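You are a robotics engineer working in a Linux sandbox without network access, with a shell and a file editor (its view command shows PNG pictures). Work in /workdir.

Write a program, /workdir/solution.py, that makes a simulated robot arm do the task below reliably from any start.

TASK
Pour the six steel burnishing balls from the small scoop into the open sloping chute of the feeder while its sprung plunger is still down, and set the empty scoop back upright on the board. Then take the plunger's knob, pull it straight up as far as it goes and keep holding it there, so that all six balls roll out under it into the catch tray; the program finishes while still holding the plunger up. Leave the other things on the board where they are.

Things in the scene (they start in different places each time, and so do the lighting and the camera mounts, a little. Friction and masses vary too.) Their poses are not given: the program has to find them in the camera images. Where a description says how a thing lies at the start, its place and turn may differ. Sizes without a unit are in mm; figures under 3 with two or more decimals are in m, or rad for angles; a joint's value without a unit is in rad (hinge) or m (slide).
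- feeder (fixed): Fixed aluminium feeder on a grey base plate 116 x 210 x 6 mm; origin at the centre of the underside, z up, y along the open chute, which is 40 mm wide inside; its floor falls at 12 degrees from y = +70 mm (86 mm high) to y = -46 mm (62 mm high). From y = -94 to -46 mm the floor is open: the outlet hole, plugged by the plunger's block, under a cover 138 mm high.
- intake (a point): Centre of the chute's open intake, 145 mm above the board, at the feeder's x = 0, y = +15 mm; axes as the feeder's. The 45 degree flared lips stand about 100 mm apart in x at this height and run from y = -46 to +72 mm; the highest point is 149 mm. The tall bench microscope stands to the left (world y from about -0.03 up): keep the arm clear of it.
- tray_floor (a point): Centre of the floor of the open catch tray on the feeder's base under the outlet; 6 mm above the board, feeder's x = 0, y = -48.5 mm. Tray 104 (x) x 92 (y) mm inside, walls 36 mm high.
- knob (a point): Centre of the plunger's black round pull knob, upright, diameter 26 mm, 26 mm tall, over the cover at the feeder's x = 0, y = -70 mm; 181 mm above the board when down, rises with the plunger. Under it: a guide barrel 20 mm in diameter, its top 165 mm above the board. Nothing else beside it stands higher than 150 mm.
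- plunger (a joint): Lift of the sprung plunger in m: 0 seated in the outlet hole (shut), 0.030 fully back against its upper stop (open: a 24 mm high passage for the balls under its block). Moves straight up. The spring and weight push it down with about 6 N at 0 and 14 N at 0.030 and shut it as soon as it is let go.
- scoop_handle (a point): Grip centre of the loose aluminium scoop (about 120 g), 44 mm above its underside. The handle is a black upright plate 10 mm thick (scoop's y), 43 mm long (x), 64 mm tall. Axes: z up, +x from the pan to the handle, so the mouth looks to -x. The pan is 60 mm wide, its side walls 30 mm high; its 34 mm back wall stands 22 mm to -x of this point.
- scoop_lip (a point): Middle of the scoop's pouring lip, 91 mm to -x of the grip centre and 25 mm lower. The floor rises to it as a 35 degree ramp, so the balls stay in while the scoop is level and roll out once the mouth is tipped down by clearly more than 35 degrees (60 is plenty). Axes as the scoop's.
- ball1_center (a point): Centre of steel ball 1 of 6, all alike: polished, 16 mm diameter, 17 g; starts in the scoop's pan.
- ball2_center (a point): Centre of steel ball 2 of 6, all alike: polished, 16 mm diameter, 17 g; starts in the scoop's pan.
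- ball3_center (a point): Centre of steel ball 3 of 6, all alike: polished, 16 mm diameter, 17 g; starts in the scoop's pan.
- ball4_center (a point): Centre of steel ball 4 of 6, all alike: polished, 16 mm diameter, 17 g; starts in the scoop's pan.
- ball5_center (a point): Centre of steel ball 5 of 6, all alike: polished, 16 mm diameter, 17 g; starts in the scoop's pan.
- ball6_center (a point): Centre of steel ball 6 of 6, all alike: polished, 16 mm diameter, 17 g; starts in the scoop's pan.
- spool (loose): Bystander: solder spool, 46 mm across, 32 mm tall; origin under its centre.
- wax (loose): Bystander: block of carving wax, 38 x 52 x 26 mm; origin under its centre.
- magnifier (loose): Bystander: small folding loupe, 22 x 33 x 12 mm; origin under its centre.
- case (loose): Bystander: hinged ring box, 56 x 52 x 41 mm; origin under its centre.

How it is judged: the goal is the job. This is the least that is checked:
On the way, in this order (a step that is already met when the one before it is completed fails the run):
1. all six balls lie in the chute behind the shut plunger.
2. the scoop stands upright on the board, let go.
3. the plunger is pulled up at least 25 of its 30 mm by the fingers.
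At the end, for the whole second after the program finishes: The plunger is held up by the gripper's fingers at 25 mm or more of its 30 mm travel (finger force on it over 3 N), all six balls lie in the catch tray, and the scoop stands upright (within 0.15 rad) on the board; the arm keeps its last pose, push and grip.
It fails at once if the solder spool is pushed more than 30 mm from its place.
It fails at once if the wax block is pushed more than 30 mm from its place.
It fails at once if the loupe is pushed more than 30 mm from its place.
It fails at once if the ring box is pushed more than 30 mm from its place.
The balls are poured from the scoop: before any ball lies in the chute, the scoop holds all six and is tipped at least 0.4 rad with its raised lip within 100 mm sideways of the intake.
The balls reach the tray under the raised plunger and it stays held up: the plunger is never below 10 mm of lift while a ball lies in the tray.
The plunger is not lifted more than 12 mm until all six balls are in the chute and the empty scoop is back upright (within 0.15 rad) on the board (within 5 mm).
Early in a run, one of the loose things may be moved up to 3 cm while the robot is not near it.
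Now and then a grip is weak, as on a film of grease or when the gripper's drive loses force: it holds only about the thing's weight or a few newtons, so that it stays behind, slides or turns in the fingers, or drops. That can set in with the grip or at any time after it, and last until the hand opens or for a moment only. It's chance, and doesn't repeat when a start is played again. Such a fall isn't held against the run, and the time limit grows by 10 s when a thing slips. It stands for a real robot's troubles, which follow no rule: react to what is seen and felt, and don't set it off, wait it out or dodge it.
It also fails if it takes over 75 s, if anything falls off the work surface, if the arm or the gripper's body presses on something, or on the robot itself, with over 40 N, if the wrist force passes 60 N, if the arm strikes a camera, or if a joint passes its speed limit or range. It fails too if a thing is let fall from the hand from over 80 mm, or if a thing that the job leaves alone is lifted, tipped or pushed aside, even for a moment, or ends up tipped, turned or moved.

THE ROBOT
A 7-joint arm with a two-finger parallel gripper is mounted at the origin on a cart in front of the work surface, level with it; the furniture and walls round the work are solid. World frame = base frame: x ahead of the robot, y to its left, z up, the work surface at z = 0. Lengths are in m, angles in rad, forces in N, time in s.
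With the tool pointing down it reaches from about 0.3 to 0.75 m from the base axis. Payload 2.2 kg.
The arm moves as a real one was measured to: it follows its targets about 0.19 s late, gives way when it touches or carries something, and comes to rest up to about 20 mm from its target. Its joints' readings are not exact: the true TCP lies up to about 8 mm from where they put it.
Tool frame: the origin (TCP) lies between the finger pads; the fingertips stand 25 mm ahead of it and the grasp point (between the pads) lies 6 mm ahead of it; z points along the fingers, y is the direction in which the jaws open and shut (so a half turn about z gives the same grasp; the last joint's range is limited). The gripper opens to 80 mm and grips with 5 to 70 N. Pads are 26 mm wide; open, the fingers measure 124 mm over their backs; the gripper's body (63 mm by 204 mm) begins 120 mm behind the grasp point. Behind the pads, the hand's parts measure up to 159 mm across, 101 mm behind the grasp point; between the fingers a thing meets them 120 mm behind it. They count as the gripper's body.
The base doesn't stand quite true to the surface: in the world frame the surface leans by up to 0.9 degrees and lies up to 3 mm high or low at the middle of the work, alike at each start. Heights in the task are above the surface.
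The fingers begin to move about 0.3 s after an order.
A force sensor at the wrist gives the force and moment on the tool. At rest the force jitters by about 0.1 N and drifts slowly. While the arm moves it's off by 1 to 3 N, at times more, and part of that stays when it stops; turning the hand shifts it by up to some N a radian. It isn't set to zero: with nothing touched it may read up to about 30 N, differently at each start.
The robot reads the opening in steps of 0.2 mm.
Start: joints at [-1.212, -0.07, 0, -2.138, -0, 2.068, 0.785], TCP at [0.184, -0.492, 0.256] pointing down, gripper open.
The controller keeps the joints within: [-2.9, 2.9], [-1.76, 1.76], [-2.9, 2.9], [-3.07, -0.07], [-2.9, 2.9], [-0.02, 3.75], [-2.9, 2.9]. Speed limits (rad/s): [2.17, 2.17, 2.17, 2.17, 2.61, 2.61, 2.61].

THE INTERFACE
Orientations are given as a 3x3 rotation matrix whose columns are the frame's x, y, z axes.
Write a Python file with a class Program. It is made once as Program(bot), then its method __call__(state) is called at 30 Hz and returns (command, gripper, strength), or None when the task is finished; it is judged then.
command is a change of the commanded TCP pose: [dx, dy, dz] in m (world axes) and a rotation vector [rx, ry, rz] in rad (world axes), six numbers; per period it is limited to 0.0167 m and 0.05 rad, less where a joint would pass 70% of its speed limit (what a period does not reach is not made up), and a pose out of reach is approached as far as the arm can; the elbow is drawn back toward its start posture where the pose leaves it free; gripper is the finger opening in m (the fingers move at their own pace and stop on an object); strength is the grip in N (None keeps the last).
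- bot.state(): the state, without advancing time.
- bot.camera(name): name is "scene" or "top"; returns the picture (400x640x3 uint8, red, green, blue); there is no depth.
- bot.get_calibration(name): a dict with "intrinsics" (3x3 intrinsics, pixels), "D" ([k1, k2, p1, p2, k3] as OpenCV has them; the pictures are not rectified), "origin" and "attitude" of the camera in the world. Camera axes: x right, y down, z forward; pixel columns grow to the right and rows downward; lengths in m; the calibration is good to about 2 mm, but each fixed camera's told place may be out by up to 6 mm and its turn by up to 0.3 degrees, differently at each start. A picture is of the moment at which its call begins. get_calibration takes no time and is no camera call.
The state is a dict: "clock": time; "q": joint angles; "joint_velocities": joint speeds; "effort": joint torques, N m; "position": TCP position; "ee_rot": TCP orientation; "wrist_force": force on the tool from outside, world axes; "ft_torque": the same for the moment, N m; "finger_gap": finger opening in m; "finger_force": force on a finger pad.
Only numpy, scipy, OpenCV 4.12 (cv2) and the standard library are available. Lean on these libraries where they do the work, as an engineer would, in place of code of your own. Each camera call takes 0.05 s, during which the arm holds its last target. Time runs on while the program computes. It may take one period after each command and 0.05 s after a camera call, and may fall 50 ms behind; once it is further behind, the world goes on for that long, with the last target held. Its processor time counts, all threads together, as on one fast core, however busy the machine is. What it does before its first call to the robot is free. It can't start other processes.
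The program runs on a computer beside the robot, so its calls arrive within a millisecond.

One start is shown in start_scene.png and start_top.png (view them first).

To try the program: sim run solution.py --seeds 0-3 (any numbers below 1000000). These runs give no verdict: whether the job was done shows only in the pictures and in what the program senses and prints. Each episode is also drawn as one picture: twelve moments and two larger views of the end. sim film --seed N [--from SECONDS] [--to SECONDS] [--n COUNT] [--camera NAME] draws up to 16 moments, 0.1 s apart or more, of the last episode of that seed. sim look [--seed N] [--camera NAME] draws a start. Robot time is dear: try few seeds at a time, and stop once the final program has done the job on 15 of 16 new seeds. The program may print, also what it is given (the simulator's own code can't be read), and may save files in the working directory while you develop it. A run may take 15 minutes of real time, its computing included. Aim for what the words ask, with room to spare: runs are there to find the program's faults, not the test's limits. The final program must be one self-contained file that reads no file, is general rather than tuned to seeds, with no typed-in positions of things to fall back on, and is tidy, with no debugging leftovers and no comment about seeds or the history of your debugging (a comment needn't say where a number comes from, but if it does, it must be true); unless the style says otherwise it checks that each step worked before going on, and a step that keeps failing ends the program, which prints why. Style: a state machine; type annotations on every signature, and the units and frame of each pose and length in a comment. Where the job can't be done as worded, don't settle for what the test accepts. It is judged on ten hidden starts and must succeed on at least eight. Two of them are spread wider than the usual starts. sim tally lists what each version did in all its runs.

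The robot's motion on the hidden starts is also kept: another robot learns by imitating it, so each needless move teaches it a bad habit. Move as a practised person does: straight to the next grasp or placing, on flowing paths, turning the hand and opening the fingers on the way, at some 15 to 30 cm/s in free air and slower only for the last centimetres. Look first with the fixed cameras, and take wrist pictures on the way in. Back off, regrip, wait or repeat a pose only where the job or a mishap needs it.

```bash
cd /workdir; ls -la; sim --help; nproc; python3 -c "import sys;print(sys.version)"
```

View /workdir/start_scene.png

View /workdir/start_top.png

```text
total 696
drwxr-xr-x  3 agent agent   4096 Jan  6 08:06 .
drwxr-xr-x 23 root  root    4096 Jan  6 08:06 ..
drwxr-xr-x  2 agent agent   4096 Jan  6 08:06 pics
-rw-r--r--  1 agent agent 299850 Jan  1  1970 start_scene.png
-rw-r--r--  1 agent agent 396528 Jan  1  1970 start_top.png
usage: sim [-h] {run,look,film,tally} ...

positional arguments:
  {run,look,film,tally}

options:
  -h, --help            show this help message and exit
4
3.13.15 (main, Aug  5 2026, 12:25:43) [GCC 15.3.0]
```

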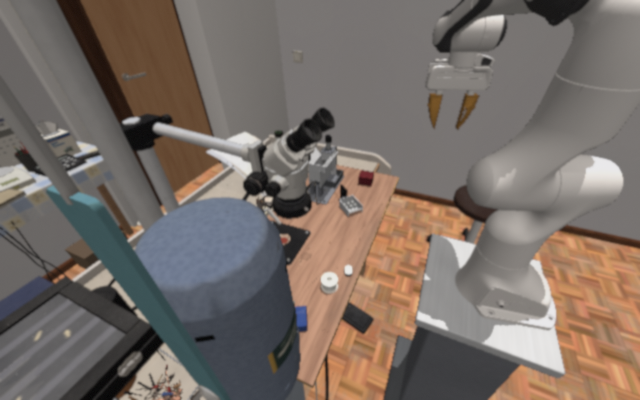

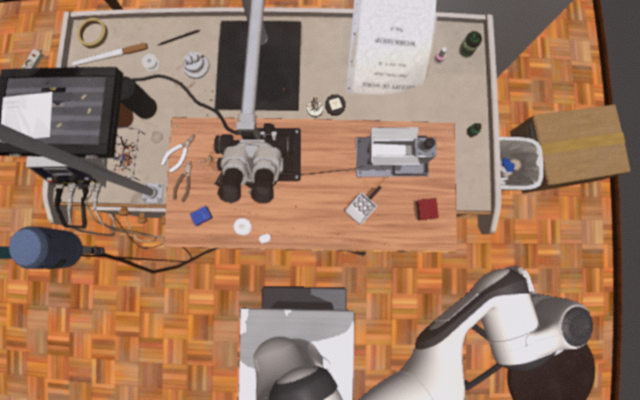

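```bash
cd /workdir; sim run --help; sim look --help; sim film --help; sim tally; ls pics; 
cat > grab.py <<'E'
import numpy as np, cv2, pickle, os, time
class Program:
    def __init__(s,bot):
        s.bot=bot
    def __call__(s,st):
        d={n:(s.bot.camera(n),s.bot.get_calibration(n)) for n in('top','scene')}
        d['st']=st
        os.makedirs('d',exist_ok=True)
        k=len(os.listdir('d'))
        pickle.dump(d,open(f'd/{time.time():.3f}.pkl','wb'))
        print(st,d['top'][1],d['scene'][1])
        return None
E
sim run grab.py --seeds 0-1; ls d pics
```

```text
usage: sim run [-h] [--seeds SEEDS] [--film] program

positional arguments:
  program

options:
  -h, --help     show this help message and exit
  --seeds SEEDS
  --film
usage: sim look [-h] [--seed SEED] [--camera CAMERA]

options:
  -h, --help       show this help message and exit
  --seed SEED
  --camera CAMERA
usage: sim film [-h] [--seed SEED] [--from START] [--to STOP] [--n N]
                [--camera CAMERA]

options:
  -h, --help       show this help message and exit
  --seed SEED
  --from START
  --to STOP
  --n N
  --camera CAMERA
no runs yet
seed 0: ran (1.4 s)
  peaks (forces smoothed over 0.04 s; joint_speed as a share of its limit): {'wrist_N': 0.05, 'joint_speed': 0.0}
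  printed:
    {'clock': 0.0, 'q': array([-1.21200443e+00, -6.58550114e-02,  8.69375208e-06, -2.13730967e+00,
           -2.28132992e-06,  2.06799861e+00,  7.85008528e-01]), 'joint_velocities': array([-0.00374253, -0.00155108, -0.00284713,  0.00022883,  0.00222316,
            0.00576029,  0.00035614]), 'effort': array([ 1.95702812e-02, -2.83361432e+01,  1.87845745e-02,  2.29812720e+01,
            5.66011277e-01,  2.49270668e+00, -6.19923587e-02]), 'position': array([ 0.18435516, -0.49157055,  0.25419501]), 'ee_rot': array([[ 3.51142376e-01, -9.36321287e-01, -1.21600574e-03],
           [-9.36315698e-01, -3.51144482e-01,  3.23504771e-03],
           [-3.45603774e-03,  2.60292294e-06, -9.99994028e-01]]), 'wrist_force': array([  7.10248903,  13.89265866, -23.2856191 ]), 'ft_torque': array([ 0.4403278 , -0.00745665,  0.12748296]), 'finger_force': 0.0, 'finger_gap': 0.080514} {'intrinsics': array([[505.99893724,   0.        , 320.49782394],
           [  0.        , 505.99893724, 193.13227602],
           [  0.        ,   0.        ,   1.        ]]), 'D': array([-0.16558538,  0.        ,  0.        ,  0.        ,  0.        ]), 'origin': array([ 0.33886088, -0.04132442,  1.43257336]), 'attitude': array([[ 0.00264948, -0.99311632,  0.11710229],
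           [-0.99999318, -0.0023301 ,  0.00286424],
           [-0.00257167, -0.11710908, -0.99311573]])} {'intrinsics': array([[274.89331006,   0.        , 325.51577996],
           [  0.        , 274.89331006, 197.05462997],
           [  0.        ,   0.        ,   1.        ]]), 'D': array([0.00917823, 0.        , 0.        , 0.        , 0.        ]), 'origin': array([0.2039253 , 0.54560894, 0.65117178]), 'attitude': array([[-0.92780335, -0.21897982,  0.30204102],
           [-0.37266951,  0.58149254, -0.72317623],
           [-0.0172736 , -0.78352681, -0.62111783]])}
seed 1: ran (1.4 s)
  peaks (forces smoothed over 0.04 s; joint_speed as a share of its limit): {'wrist_N': 0.05, 'joint_speed': 0.0}
  printed:
    {'clock': 0.0, 'q': array([-1.21199893e+00, -6.58499735e-02,  1.02738383e-06, -2.13731514e+00,
           -7.28431510e-07,  2.06801315e+00,  7.84997663e-01]), 'joint_velocities': array([-0.00319225, -0.00015358,  0.00433227,  0.00348422,  0.00269552,
            0.00290393,  0.00143423]), 'effort': array([ 2.51423609e-02, -2.82946816e+01,  3.87166601e-02,  2.30306273e+01,
            6.02944713e-01,  2.50863083e+00, -6.26415353e-02]), 'position': array([ 0.18435501, -0.49157232,  0.25419109]), 'ee_rot': array([[ 3.51149848e-01, -9.36318489e-01, -1.21283309e-03],
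           [-9.36312911e-01, -3.51151942e-01,  3.23193282e-03],
           [-3.45200715e-03,  6.98561302e-07, -9.99994042e-01]]), 'wrist_force': array([  2.1356156 , -13.07196611,  -5.99986267]), 'ft_torque': array([ 0.03333085, -0.01524262,  0.02485317]), 'finger_force': 0.0, 'finger_gap': 0.080514} {'intrinsics': array([[505.99893724,   0.        , 320.49782394],
           [  0.        , 505.99893724, 193.13227602],
           [  0.        ,   0.        ,   1.        ]]), 'D': array([-0.16558538,  0.        ,  0.        ,  0.        ,  0.        ]), 'origin': array([ 0.33861853, -0.05199485,  1.42804277]), 'attitude': array([[-1.92219574e-02, -9.95515961e-01,  9.26201292e-02],
           [-9.99815182e-01,  1.91075698e-02, -2.12172242e-03],
           [ 3.42462949e-04, -9.26437951e-02, -9.95699257e-01]])} {'intrinsics': array([[274.89331006,   0.        , 325.51577996],
           [  0.        , 274.89331006, 197.05462997],
           [  0.        ,   0.        ,   1.        ]]), 'D': array([0.00917823, 0.        , 0.        , 0.        , 0.        ]), 'origin': array([0.22010744, 0.56398179, 0.65385649]), 'attitude': array([[-0.90484469, -0.26554749,  0.33277712],
           [-0.42573568,  0.5685621 , -0.70390785],
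           [-0.0022835 , -0.77860238, -0.62751344]])}
2 run
d:
1799222822.704.pkl
1799222822.792.pkl

pics:
```

```bash
cd /workdir; sed -i '/print(st/d' grab.py; rm -r d; for i in $(seq 0 23); do sim run grab.py --seeds $i >/dev/null; mkdir -p data; mv d/*.pkl data/$i.pkl; done; ls data pics; 
cat > view.py <<'E'
import pickle,cv2,numpy as np
def load(i): return pickle.load(open(f'data/{i}.pkl','rb'))
if __name__=='__main__':
  for cam,box,s in(('top',(320,90,490,260),3),('scene',(280,120,410,250),4)):
    t=[cv2.resize(load(i)[cam][0][box[1]:box[3],box[0]:box[2],::-1],None,fx=s,fy=s,interpolation=cv2.INTER_CUBIC) for i in range(12)]
    cv2.imwrite(f'm_{cam}.png',np.vstack([np.hstack(t[k:k+4]) for k in(0,4,8)]))
E
python3 view.py
```

View /workdir/m_top.png

View /workdir/m_scene.png

```text
data:
0.pkl
1.pkl
10.pkl
11.pkl
12.pkl
13.pkl
14.pkl
15.pkl
16.pkl
17.pkl
18.pkl
19.pkl
2.pkl
20.pkl
21.pkl
22.pkl
23.pkl
3.pkl
4.pkl
5.pkl
6.pkl
7.pkl
8.pkl
9.pkl

pics:
```

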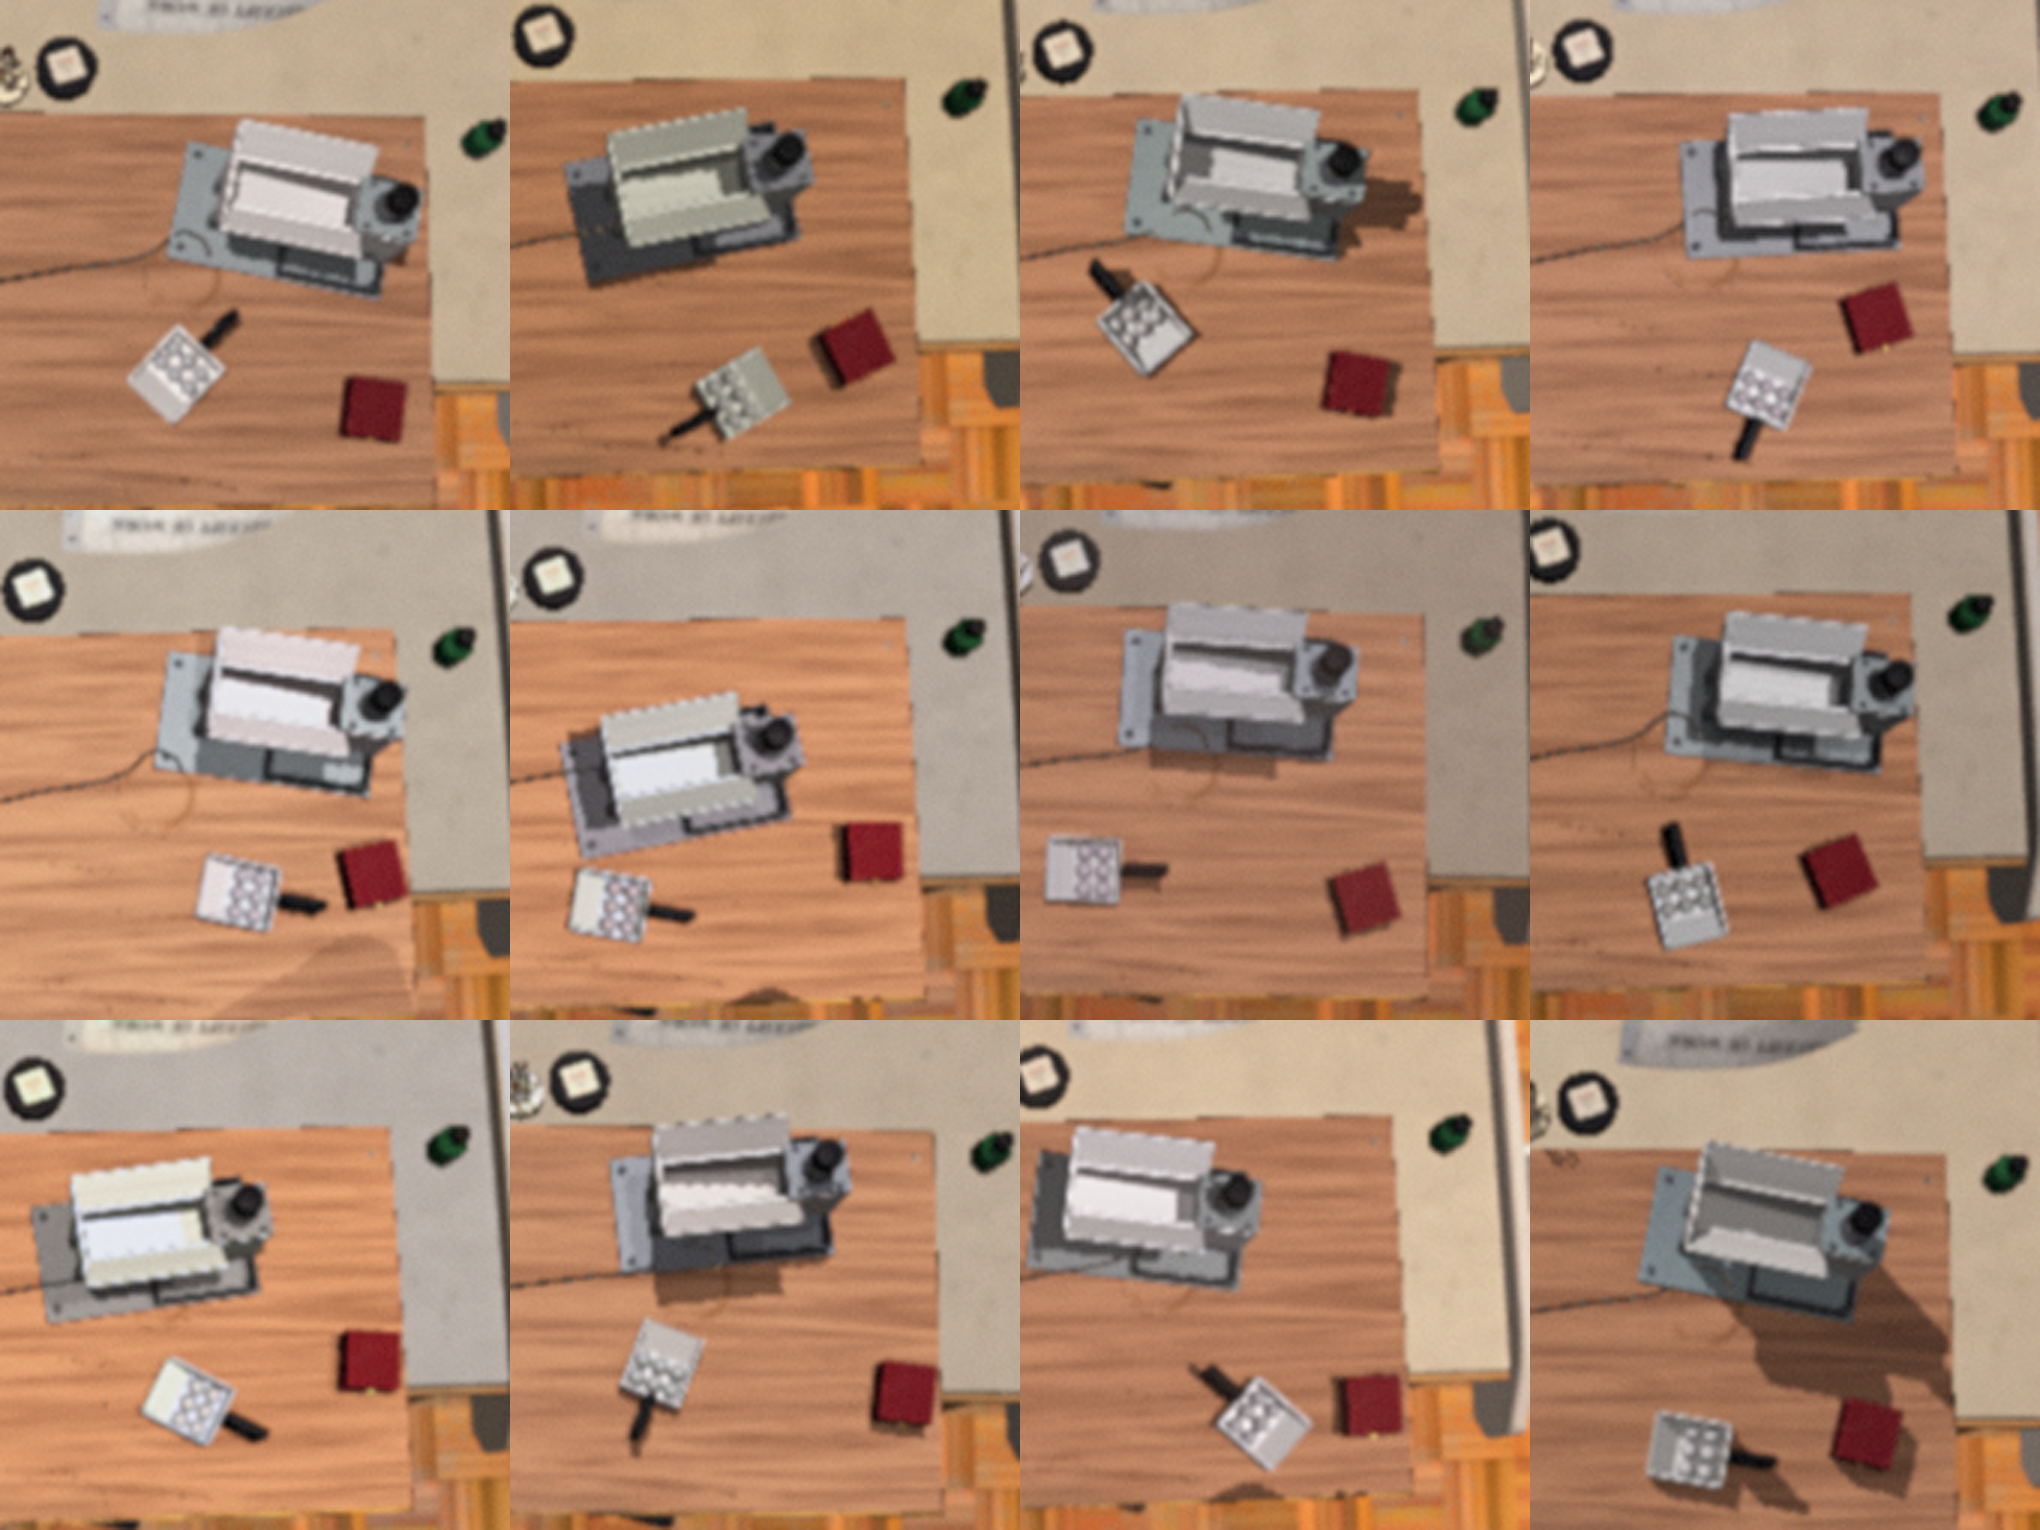

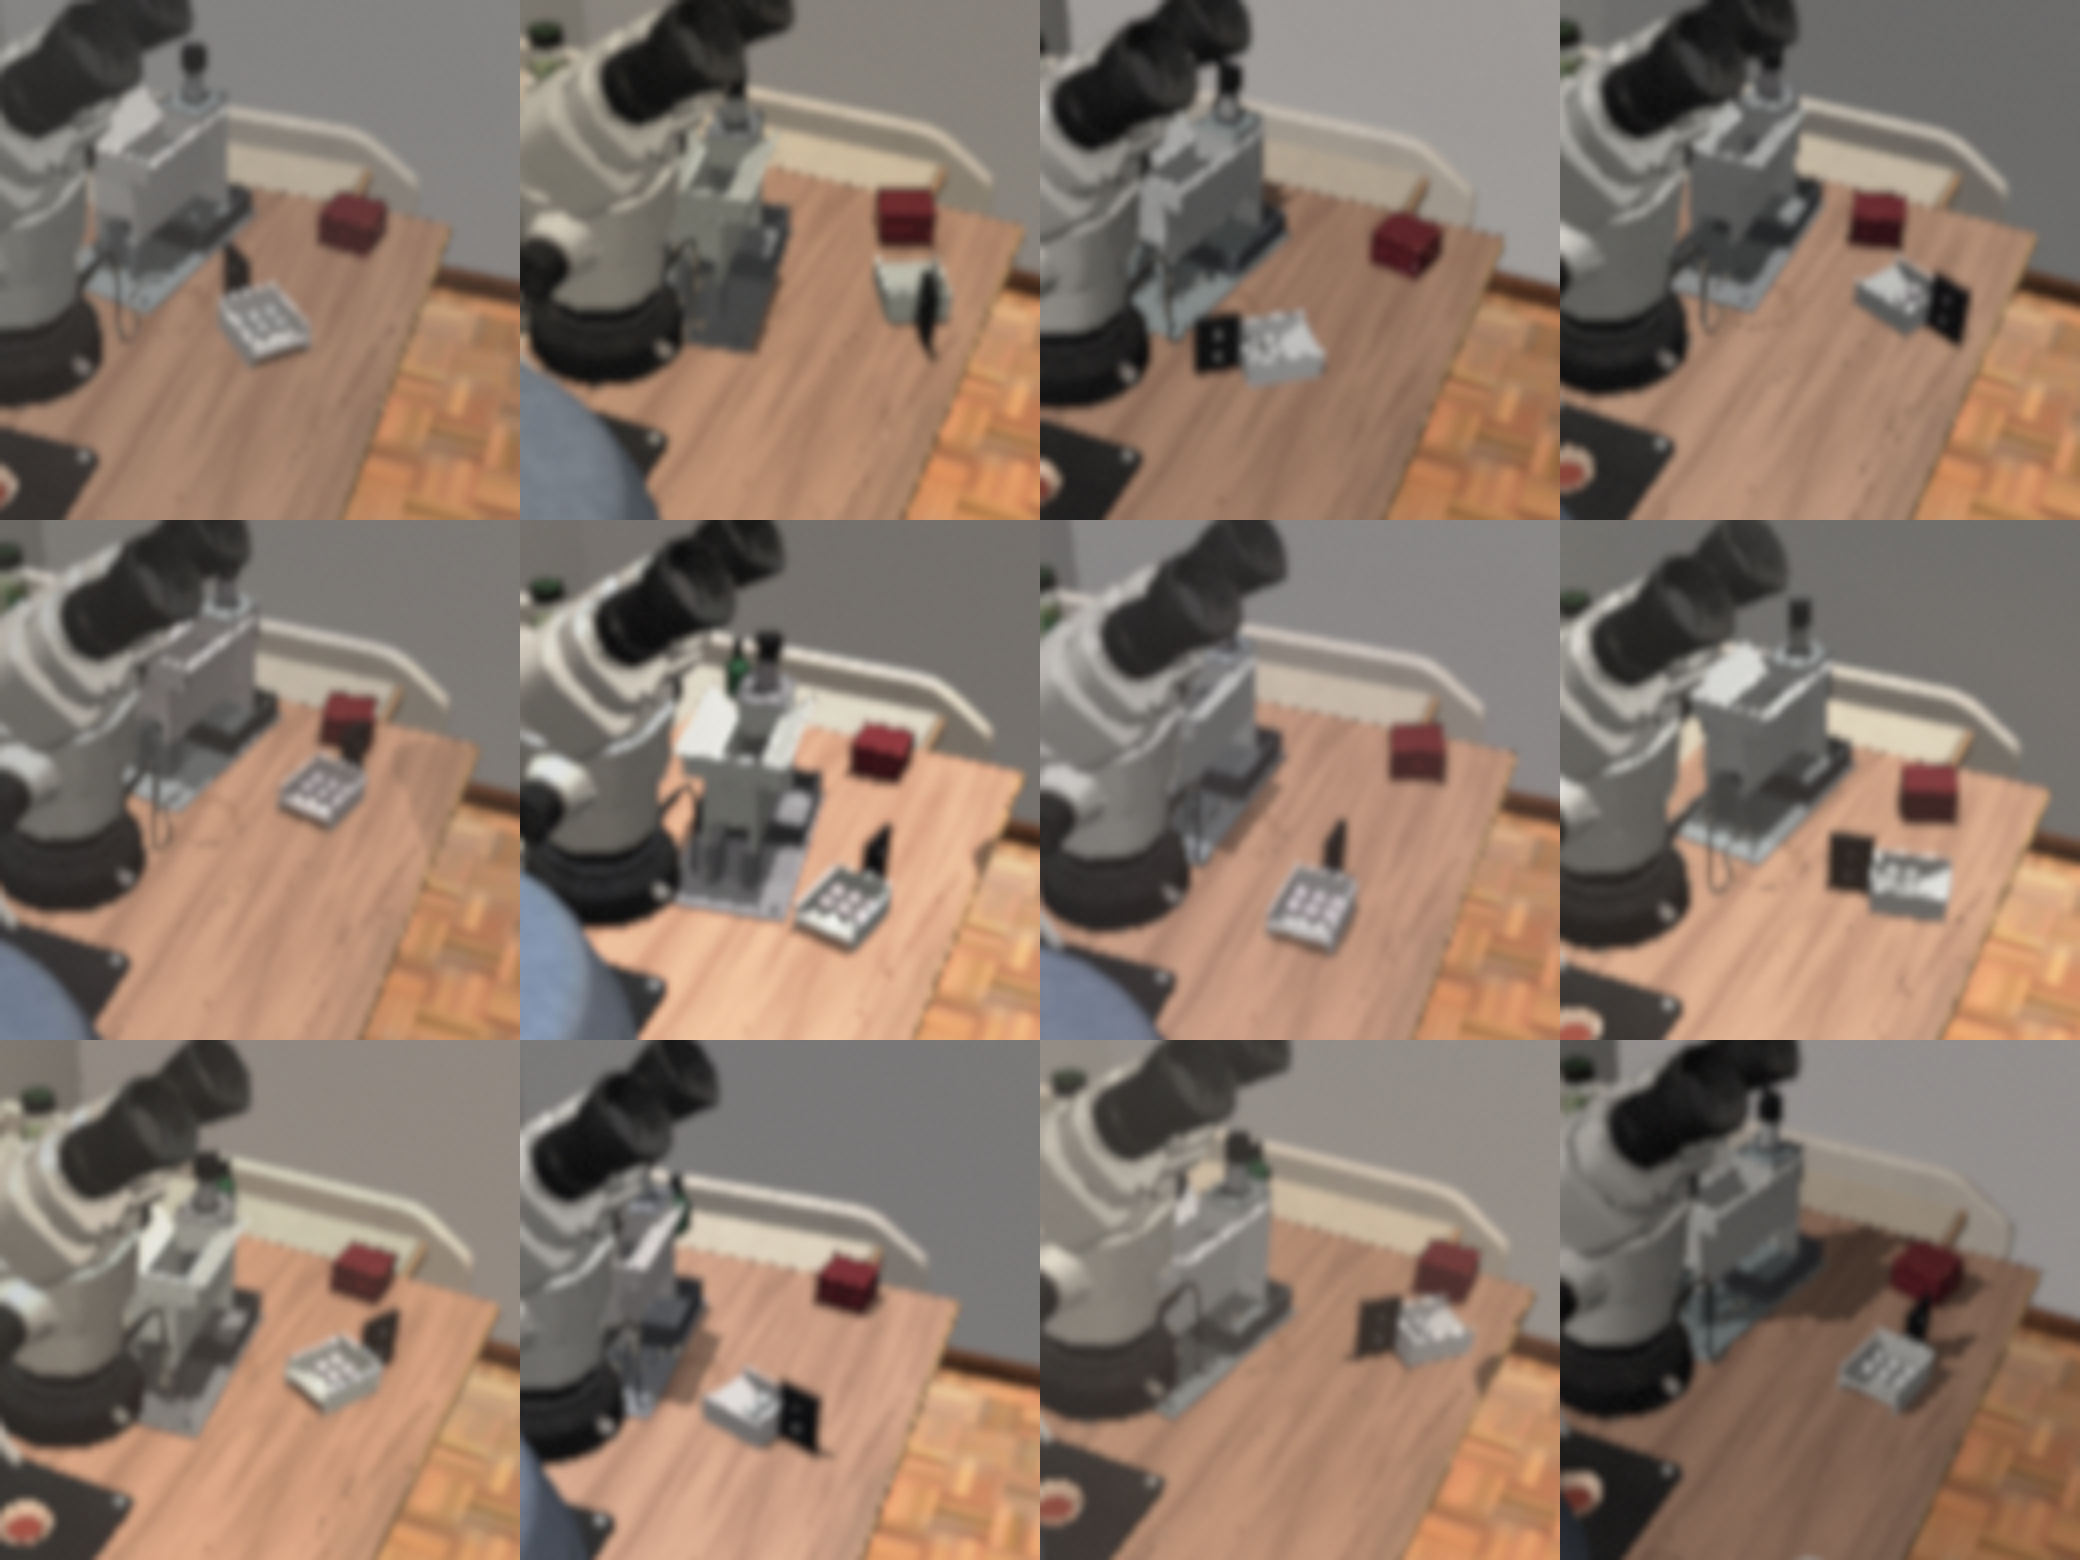

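```bash
cd /workdir; cat >> view.py <<'E'
def proj(cal,P):
    P=np.asarray(P,float); sh=P.shape[:-1]
    c=(P.reshape(-1,3)-cal['origin'])@cal['attitude']
    u=c[:,:2]/c[:,2:]; u=u*(1+cal['D'][0]*(u**2).sum(1,keepdims=True))
    K=cal['intrinsics']; return (u*K[0,0]+K[:2,2]).reshape(*sh,2)
def ortho(im,cal,z,x0=.75,x1=.25,y0=.05,y1=-.55,res=.001):
    X,Y=np.meshgrid(np.arange(x0,x1,-res),np.arange(y0,y1,-res),indexing='ij')
    m=proj(cal,np.stack([X,Y,X*0+z],-1)).astype(np.float32)
    return cv2.remap(im,m,None,cv2.INTER_CUBIC)
E
python3 -c "
from view import *
t=[]
for i in range(12,24):
    o=ortho(*load(i)['top'],0)[...,::-1].copy()
    for k in range(0,600,100):
        cv2.line(o,(k+50,0),(k+50,500),(0,255,0),1);cv2.line(o,(0,k+50),(600,k+50),(0,255,0),1)
    t.append(o[:500,:600])
cv2.imwrite('m.png',np.vstack([np.hstack(t[k:k+3]) for k in(0,3,6,9)]))
cv2.imwrite('a.png',cv2.resize(load(5)['scene'][0][...,::-1],None,fx=3,fy=3,interpolation=cv2.INTER_CUBIC))
"
```

View /workdir/m.png

View /workdir/a.png

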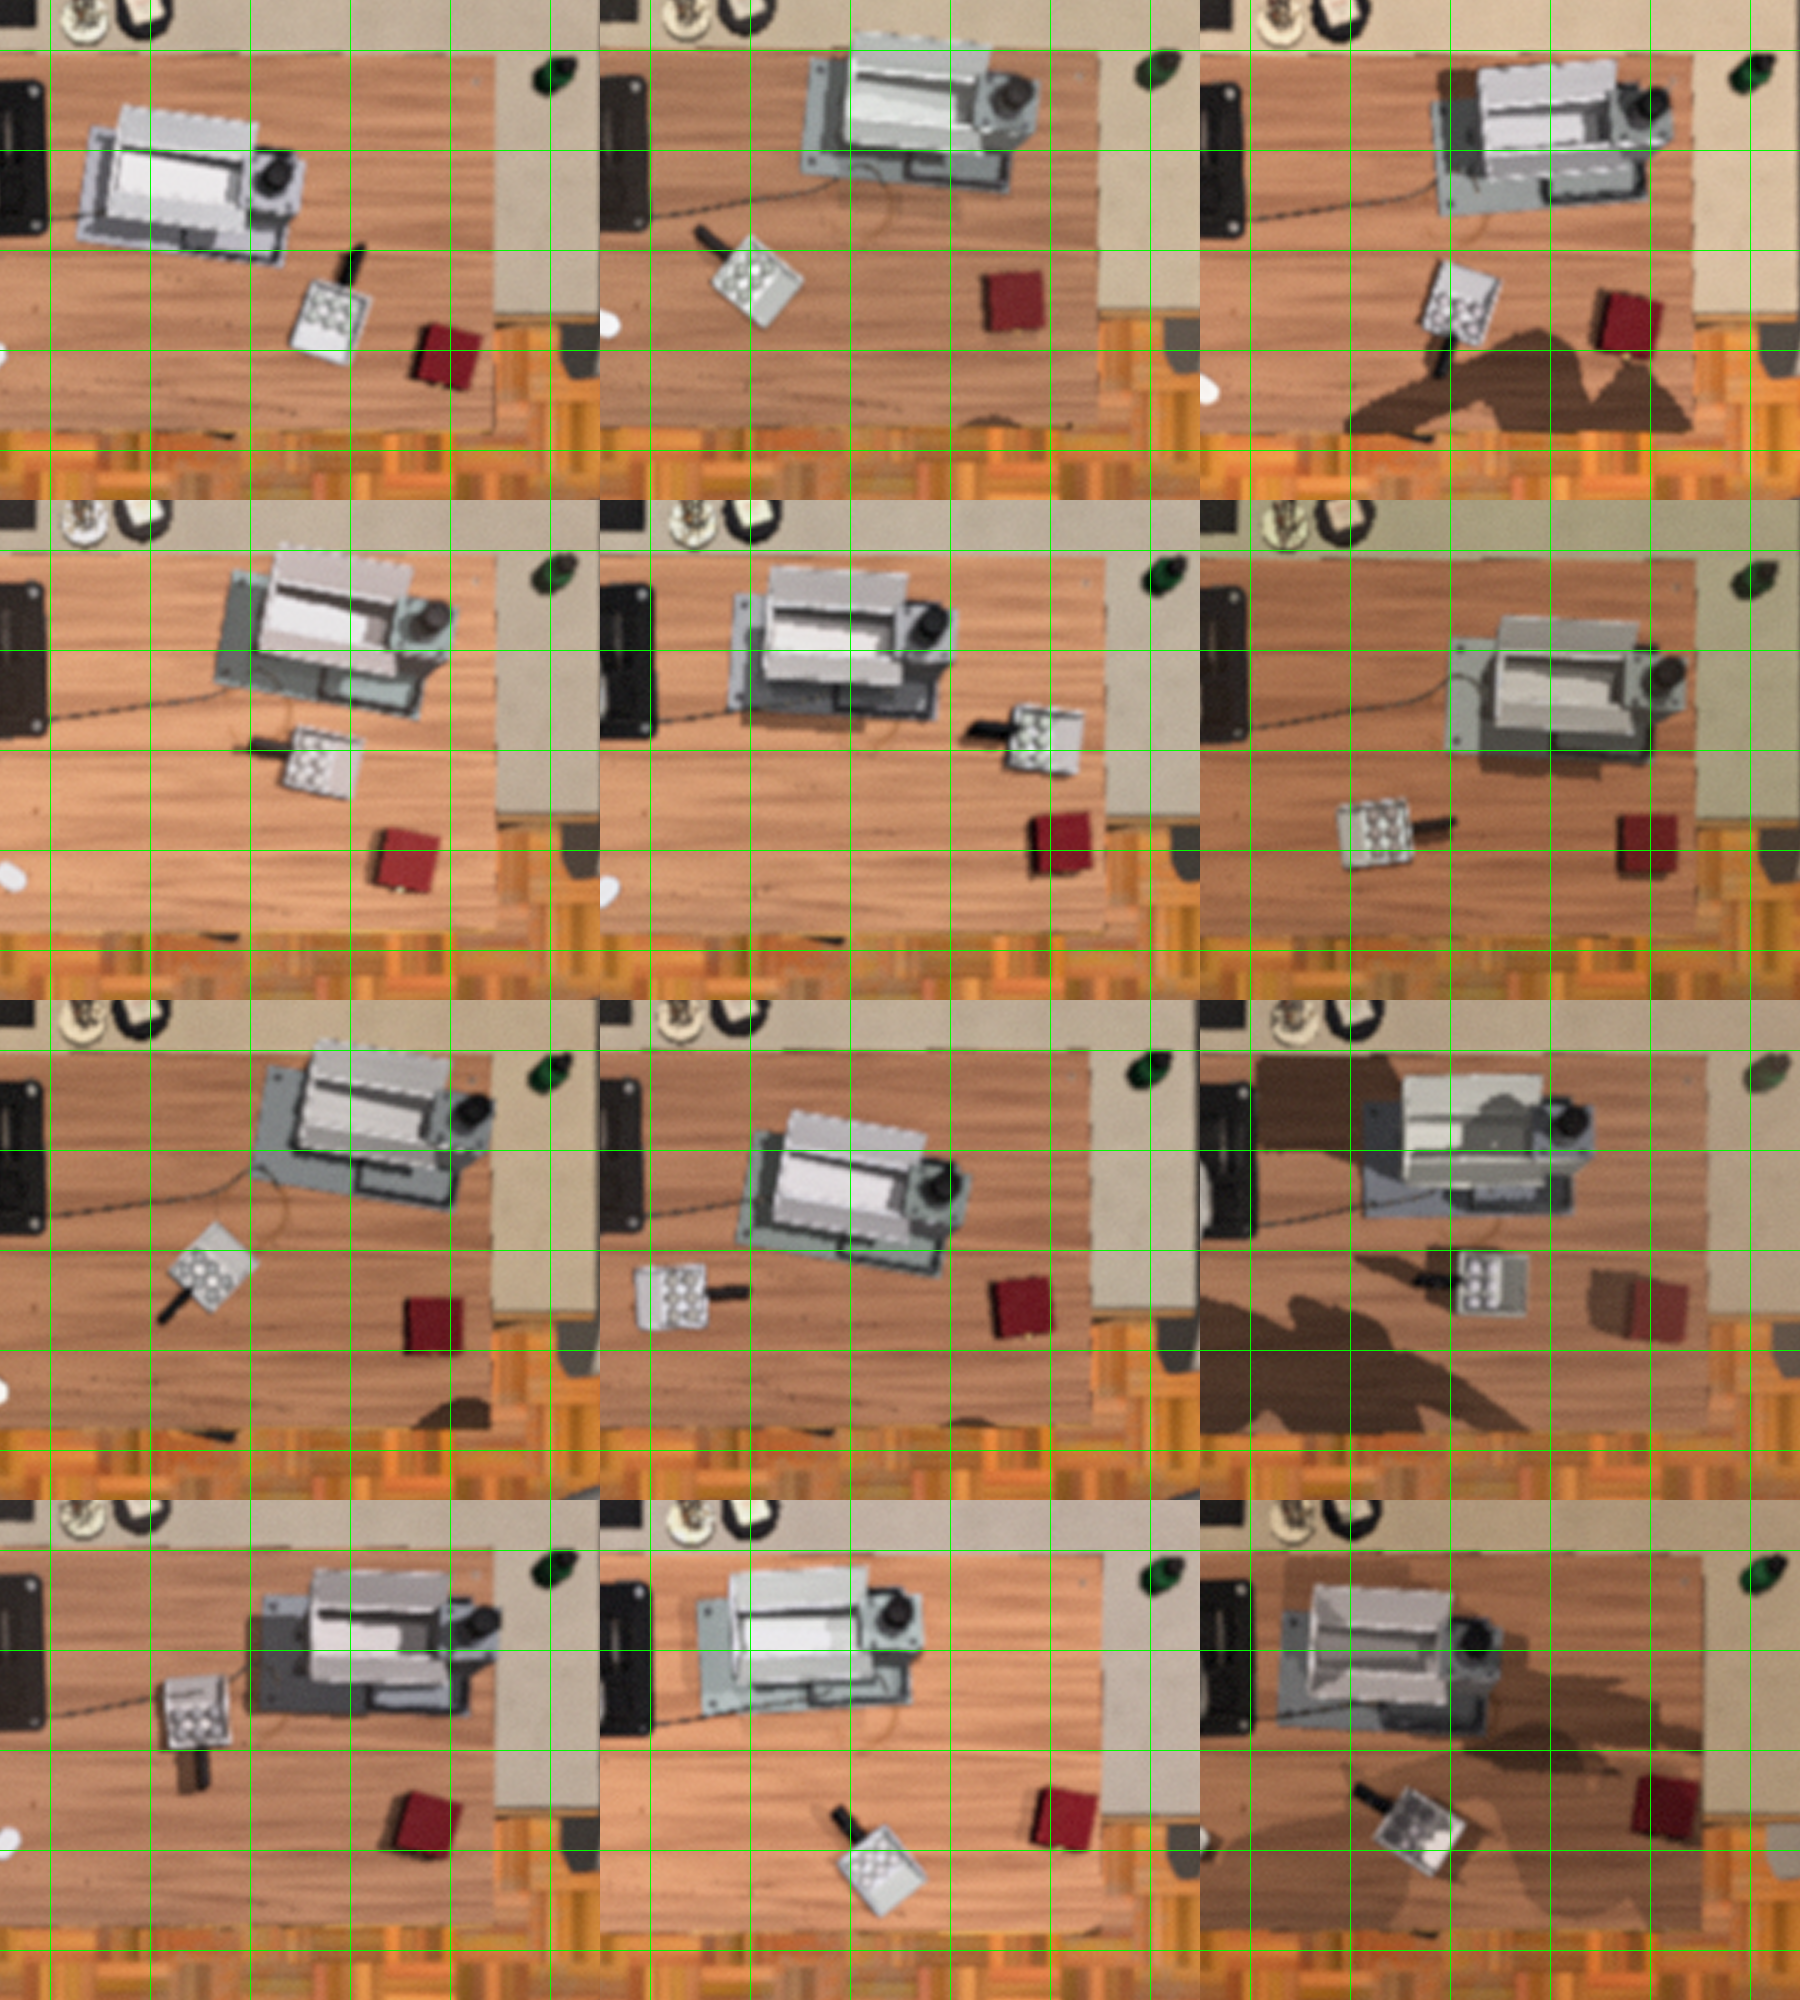

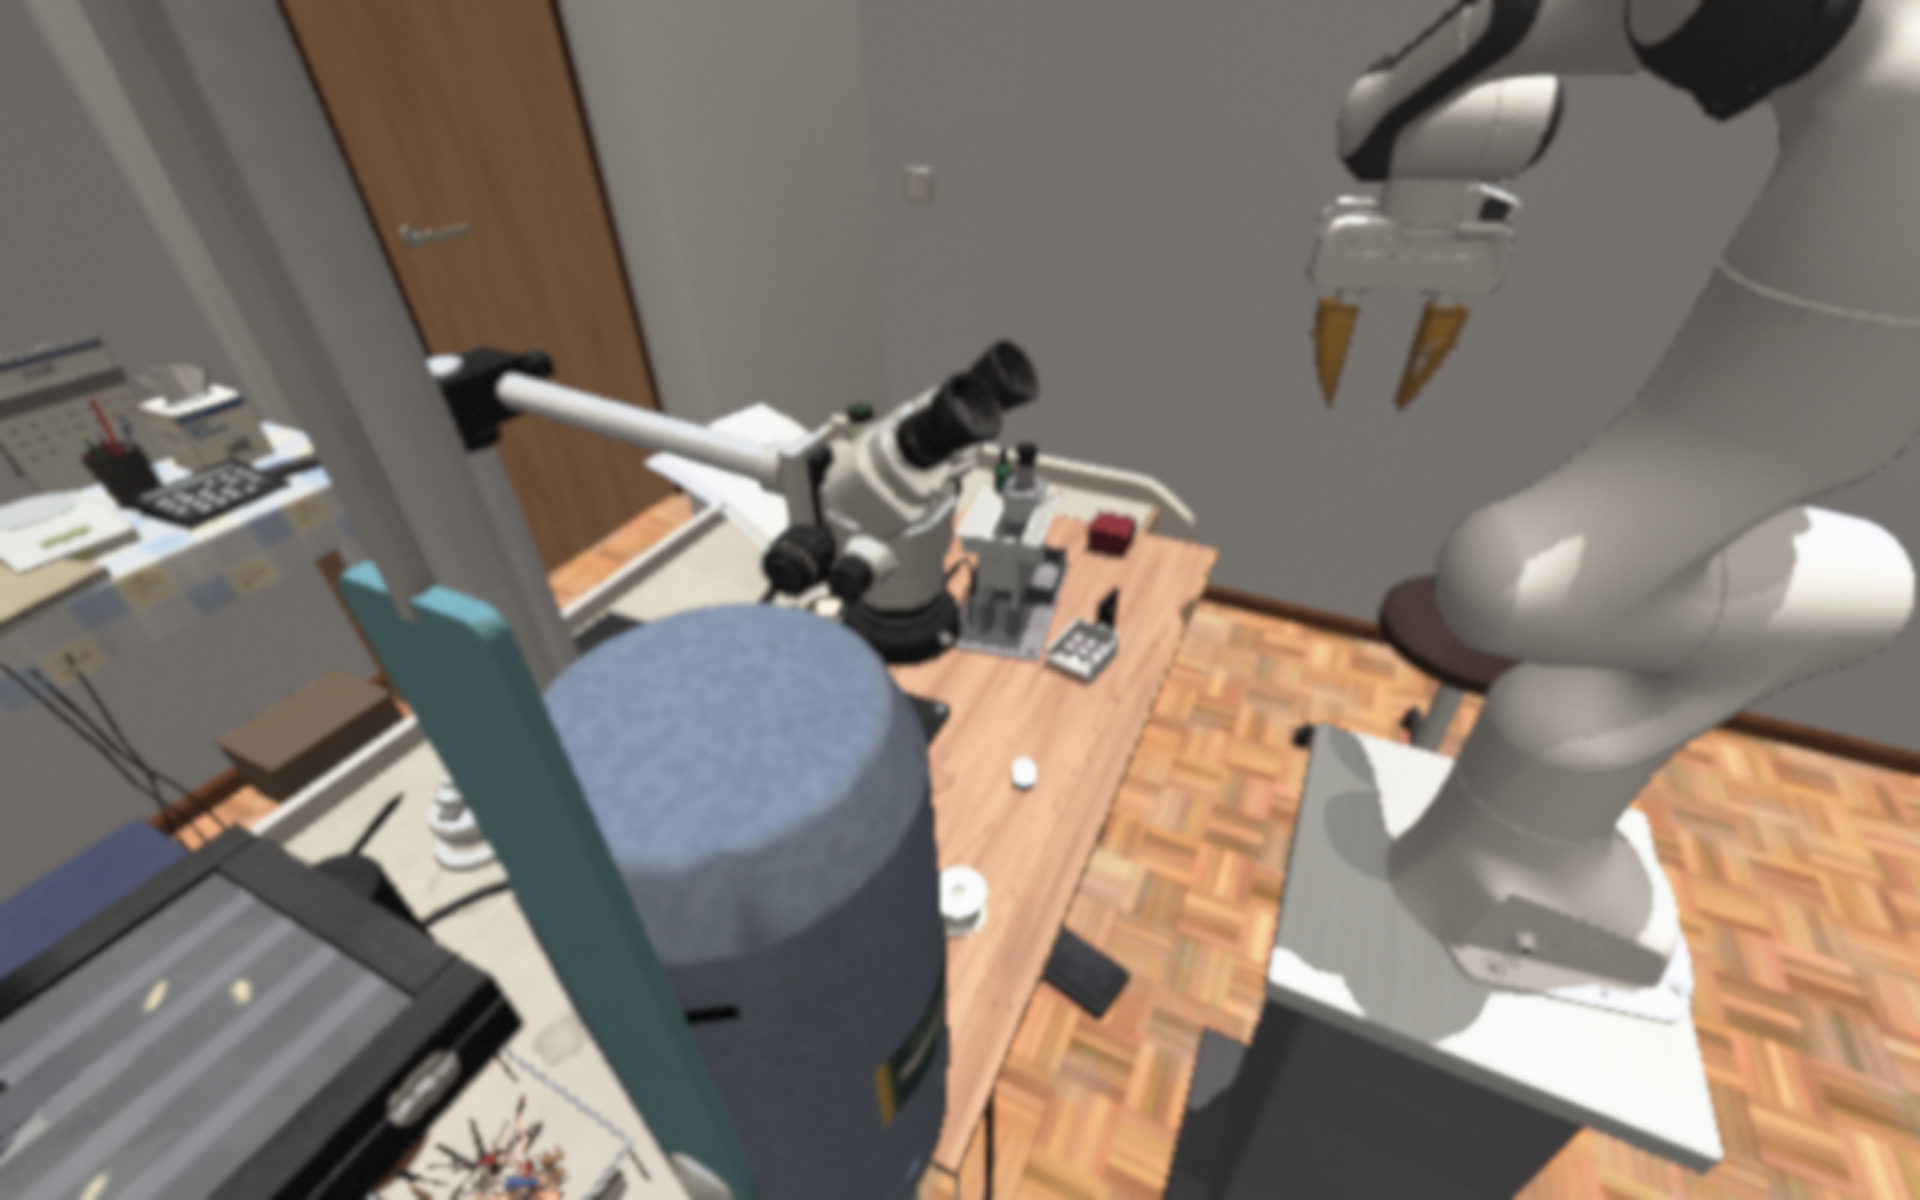

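```bash
cd /workdir; sim look --seed 19 --camera foo; sim look --seed 19; sim film --seed 19 --n 1;  sim film --seed 19 --n 1 --camera foo; ls -la pics; python3 -c "
from view import *
d=load(19)
a=cv2.resize(d['top'][0][60:260,180:400,::-1],None,fx=5,fy=5,interpolation=cv2.INTER_CUBIC)
b=cv2.resize(d['scene'][0][80:280,200:380,::-1],None,fx=5,fy=5,interpolation=cv2.INTER_CUBIC)
cv2.imwrite('a.png',np.hstack([a,b]))"
```

View /workdir/a.png

```text
picture: /workdir/pics/look_2.png
picture: /workdir/pics/part_0_19.png
total 596
drwxr-xr-x 2 agent agent   4096 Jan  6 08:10 .
drwxr-xr-x 5 agent agent   4096 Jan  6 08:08 ..
-rw-r--r-- 1 agent agent 298192 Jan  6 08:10 look_2.png
-rw-r--r-- 1 agent agent 301739 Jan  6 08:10 part_0_19.png
refused: cameras: scene, top
refused: cameras: scene, top
```

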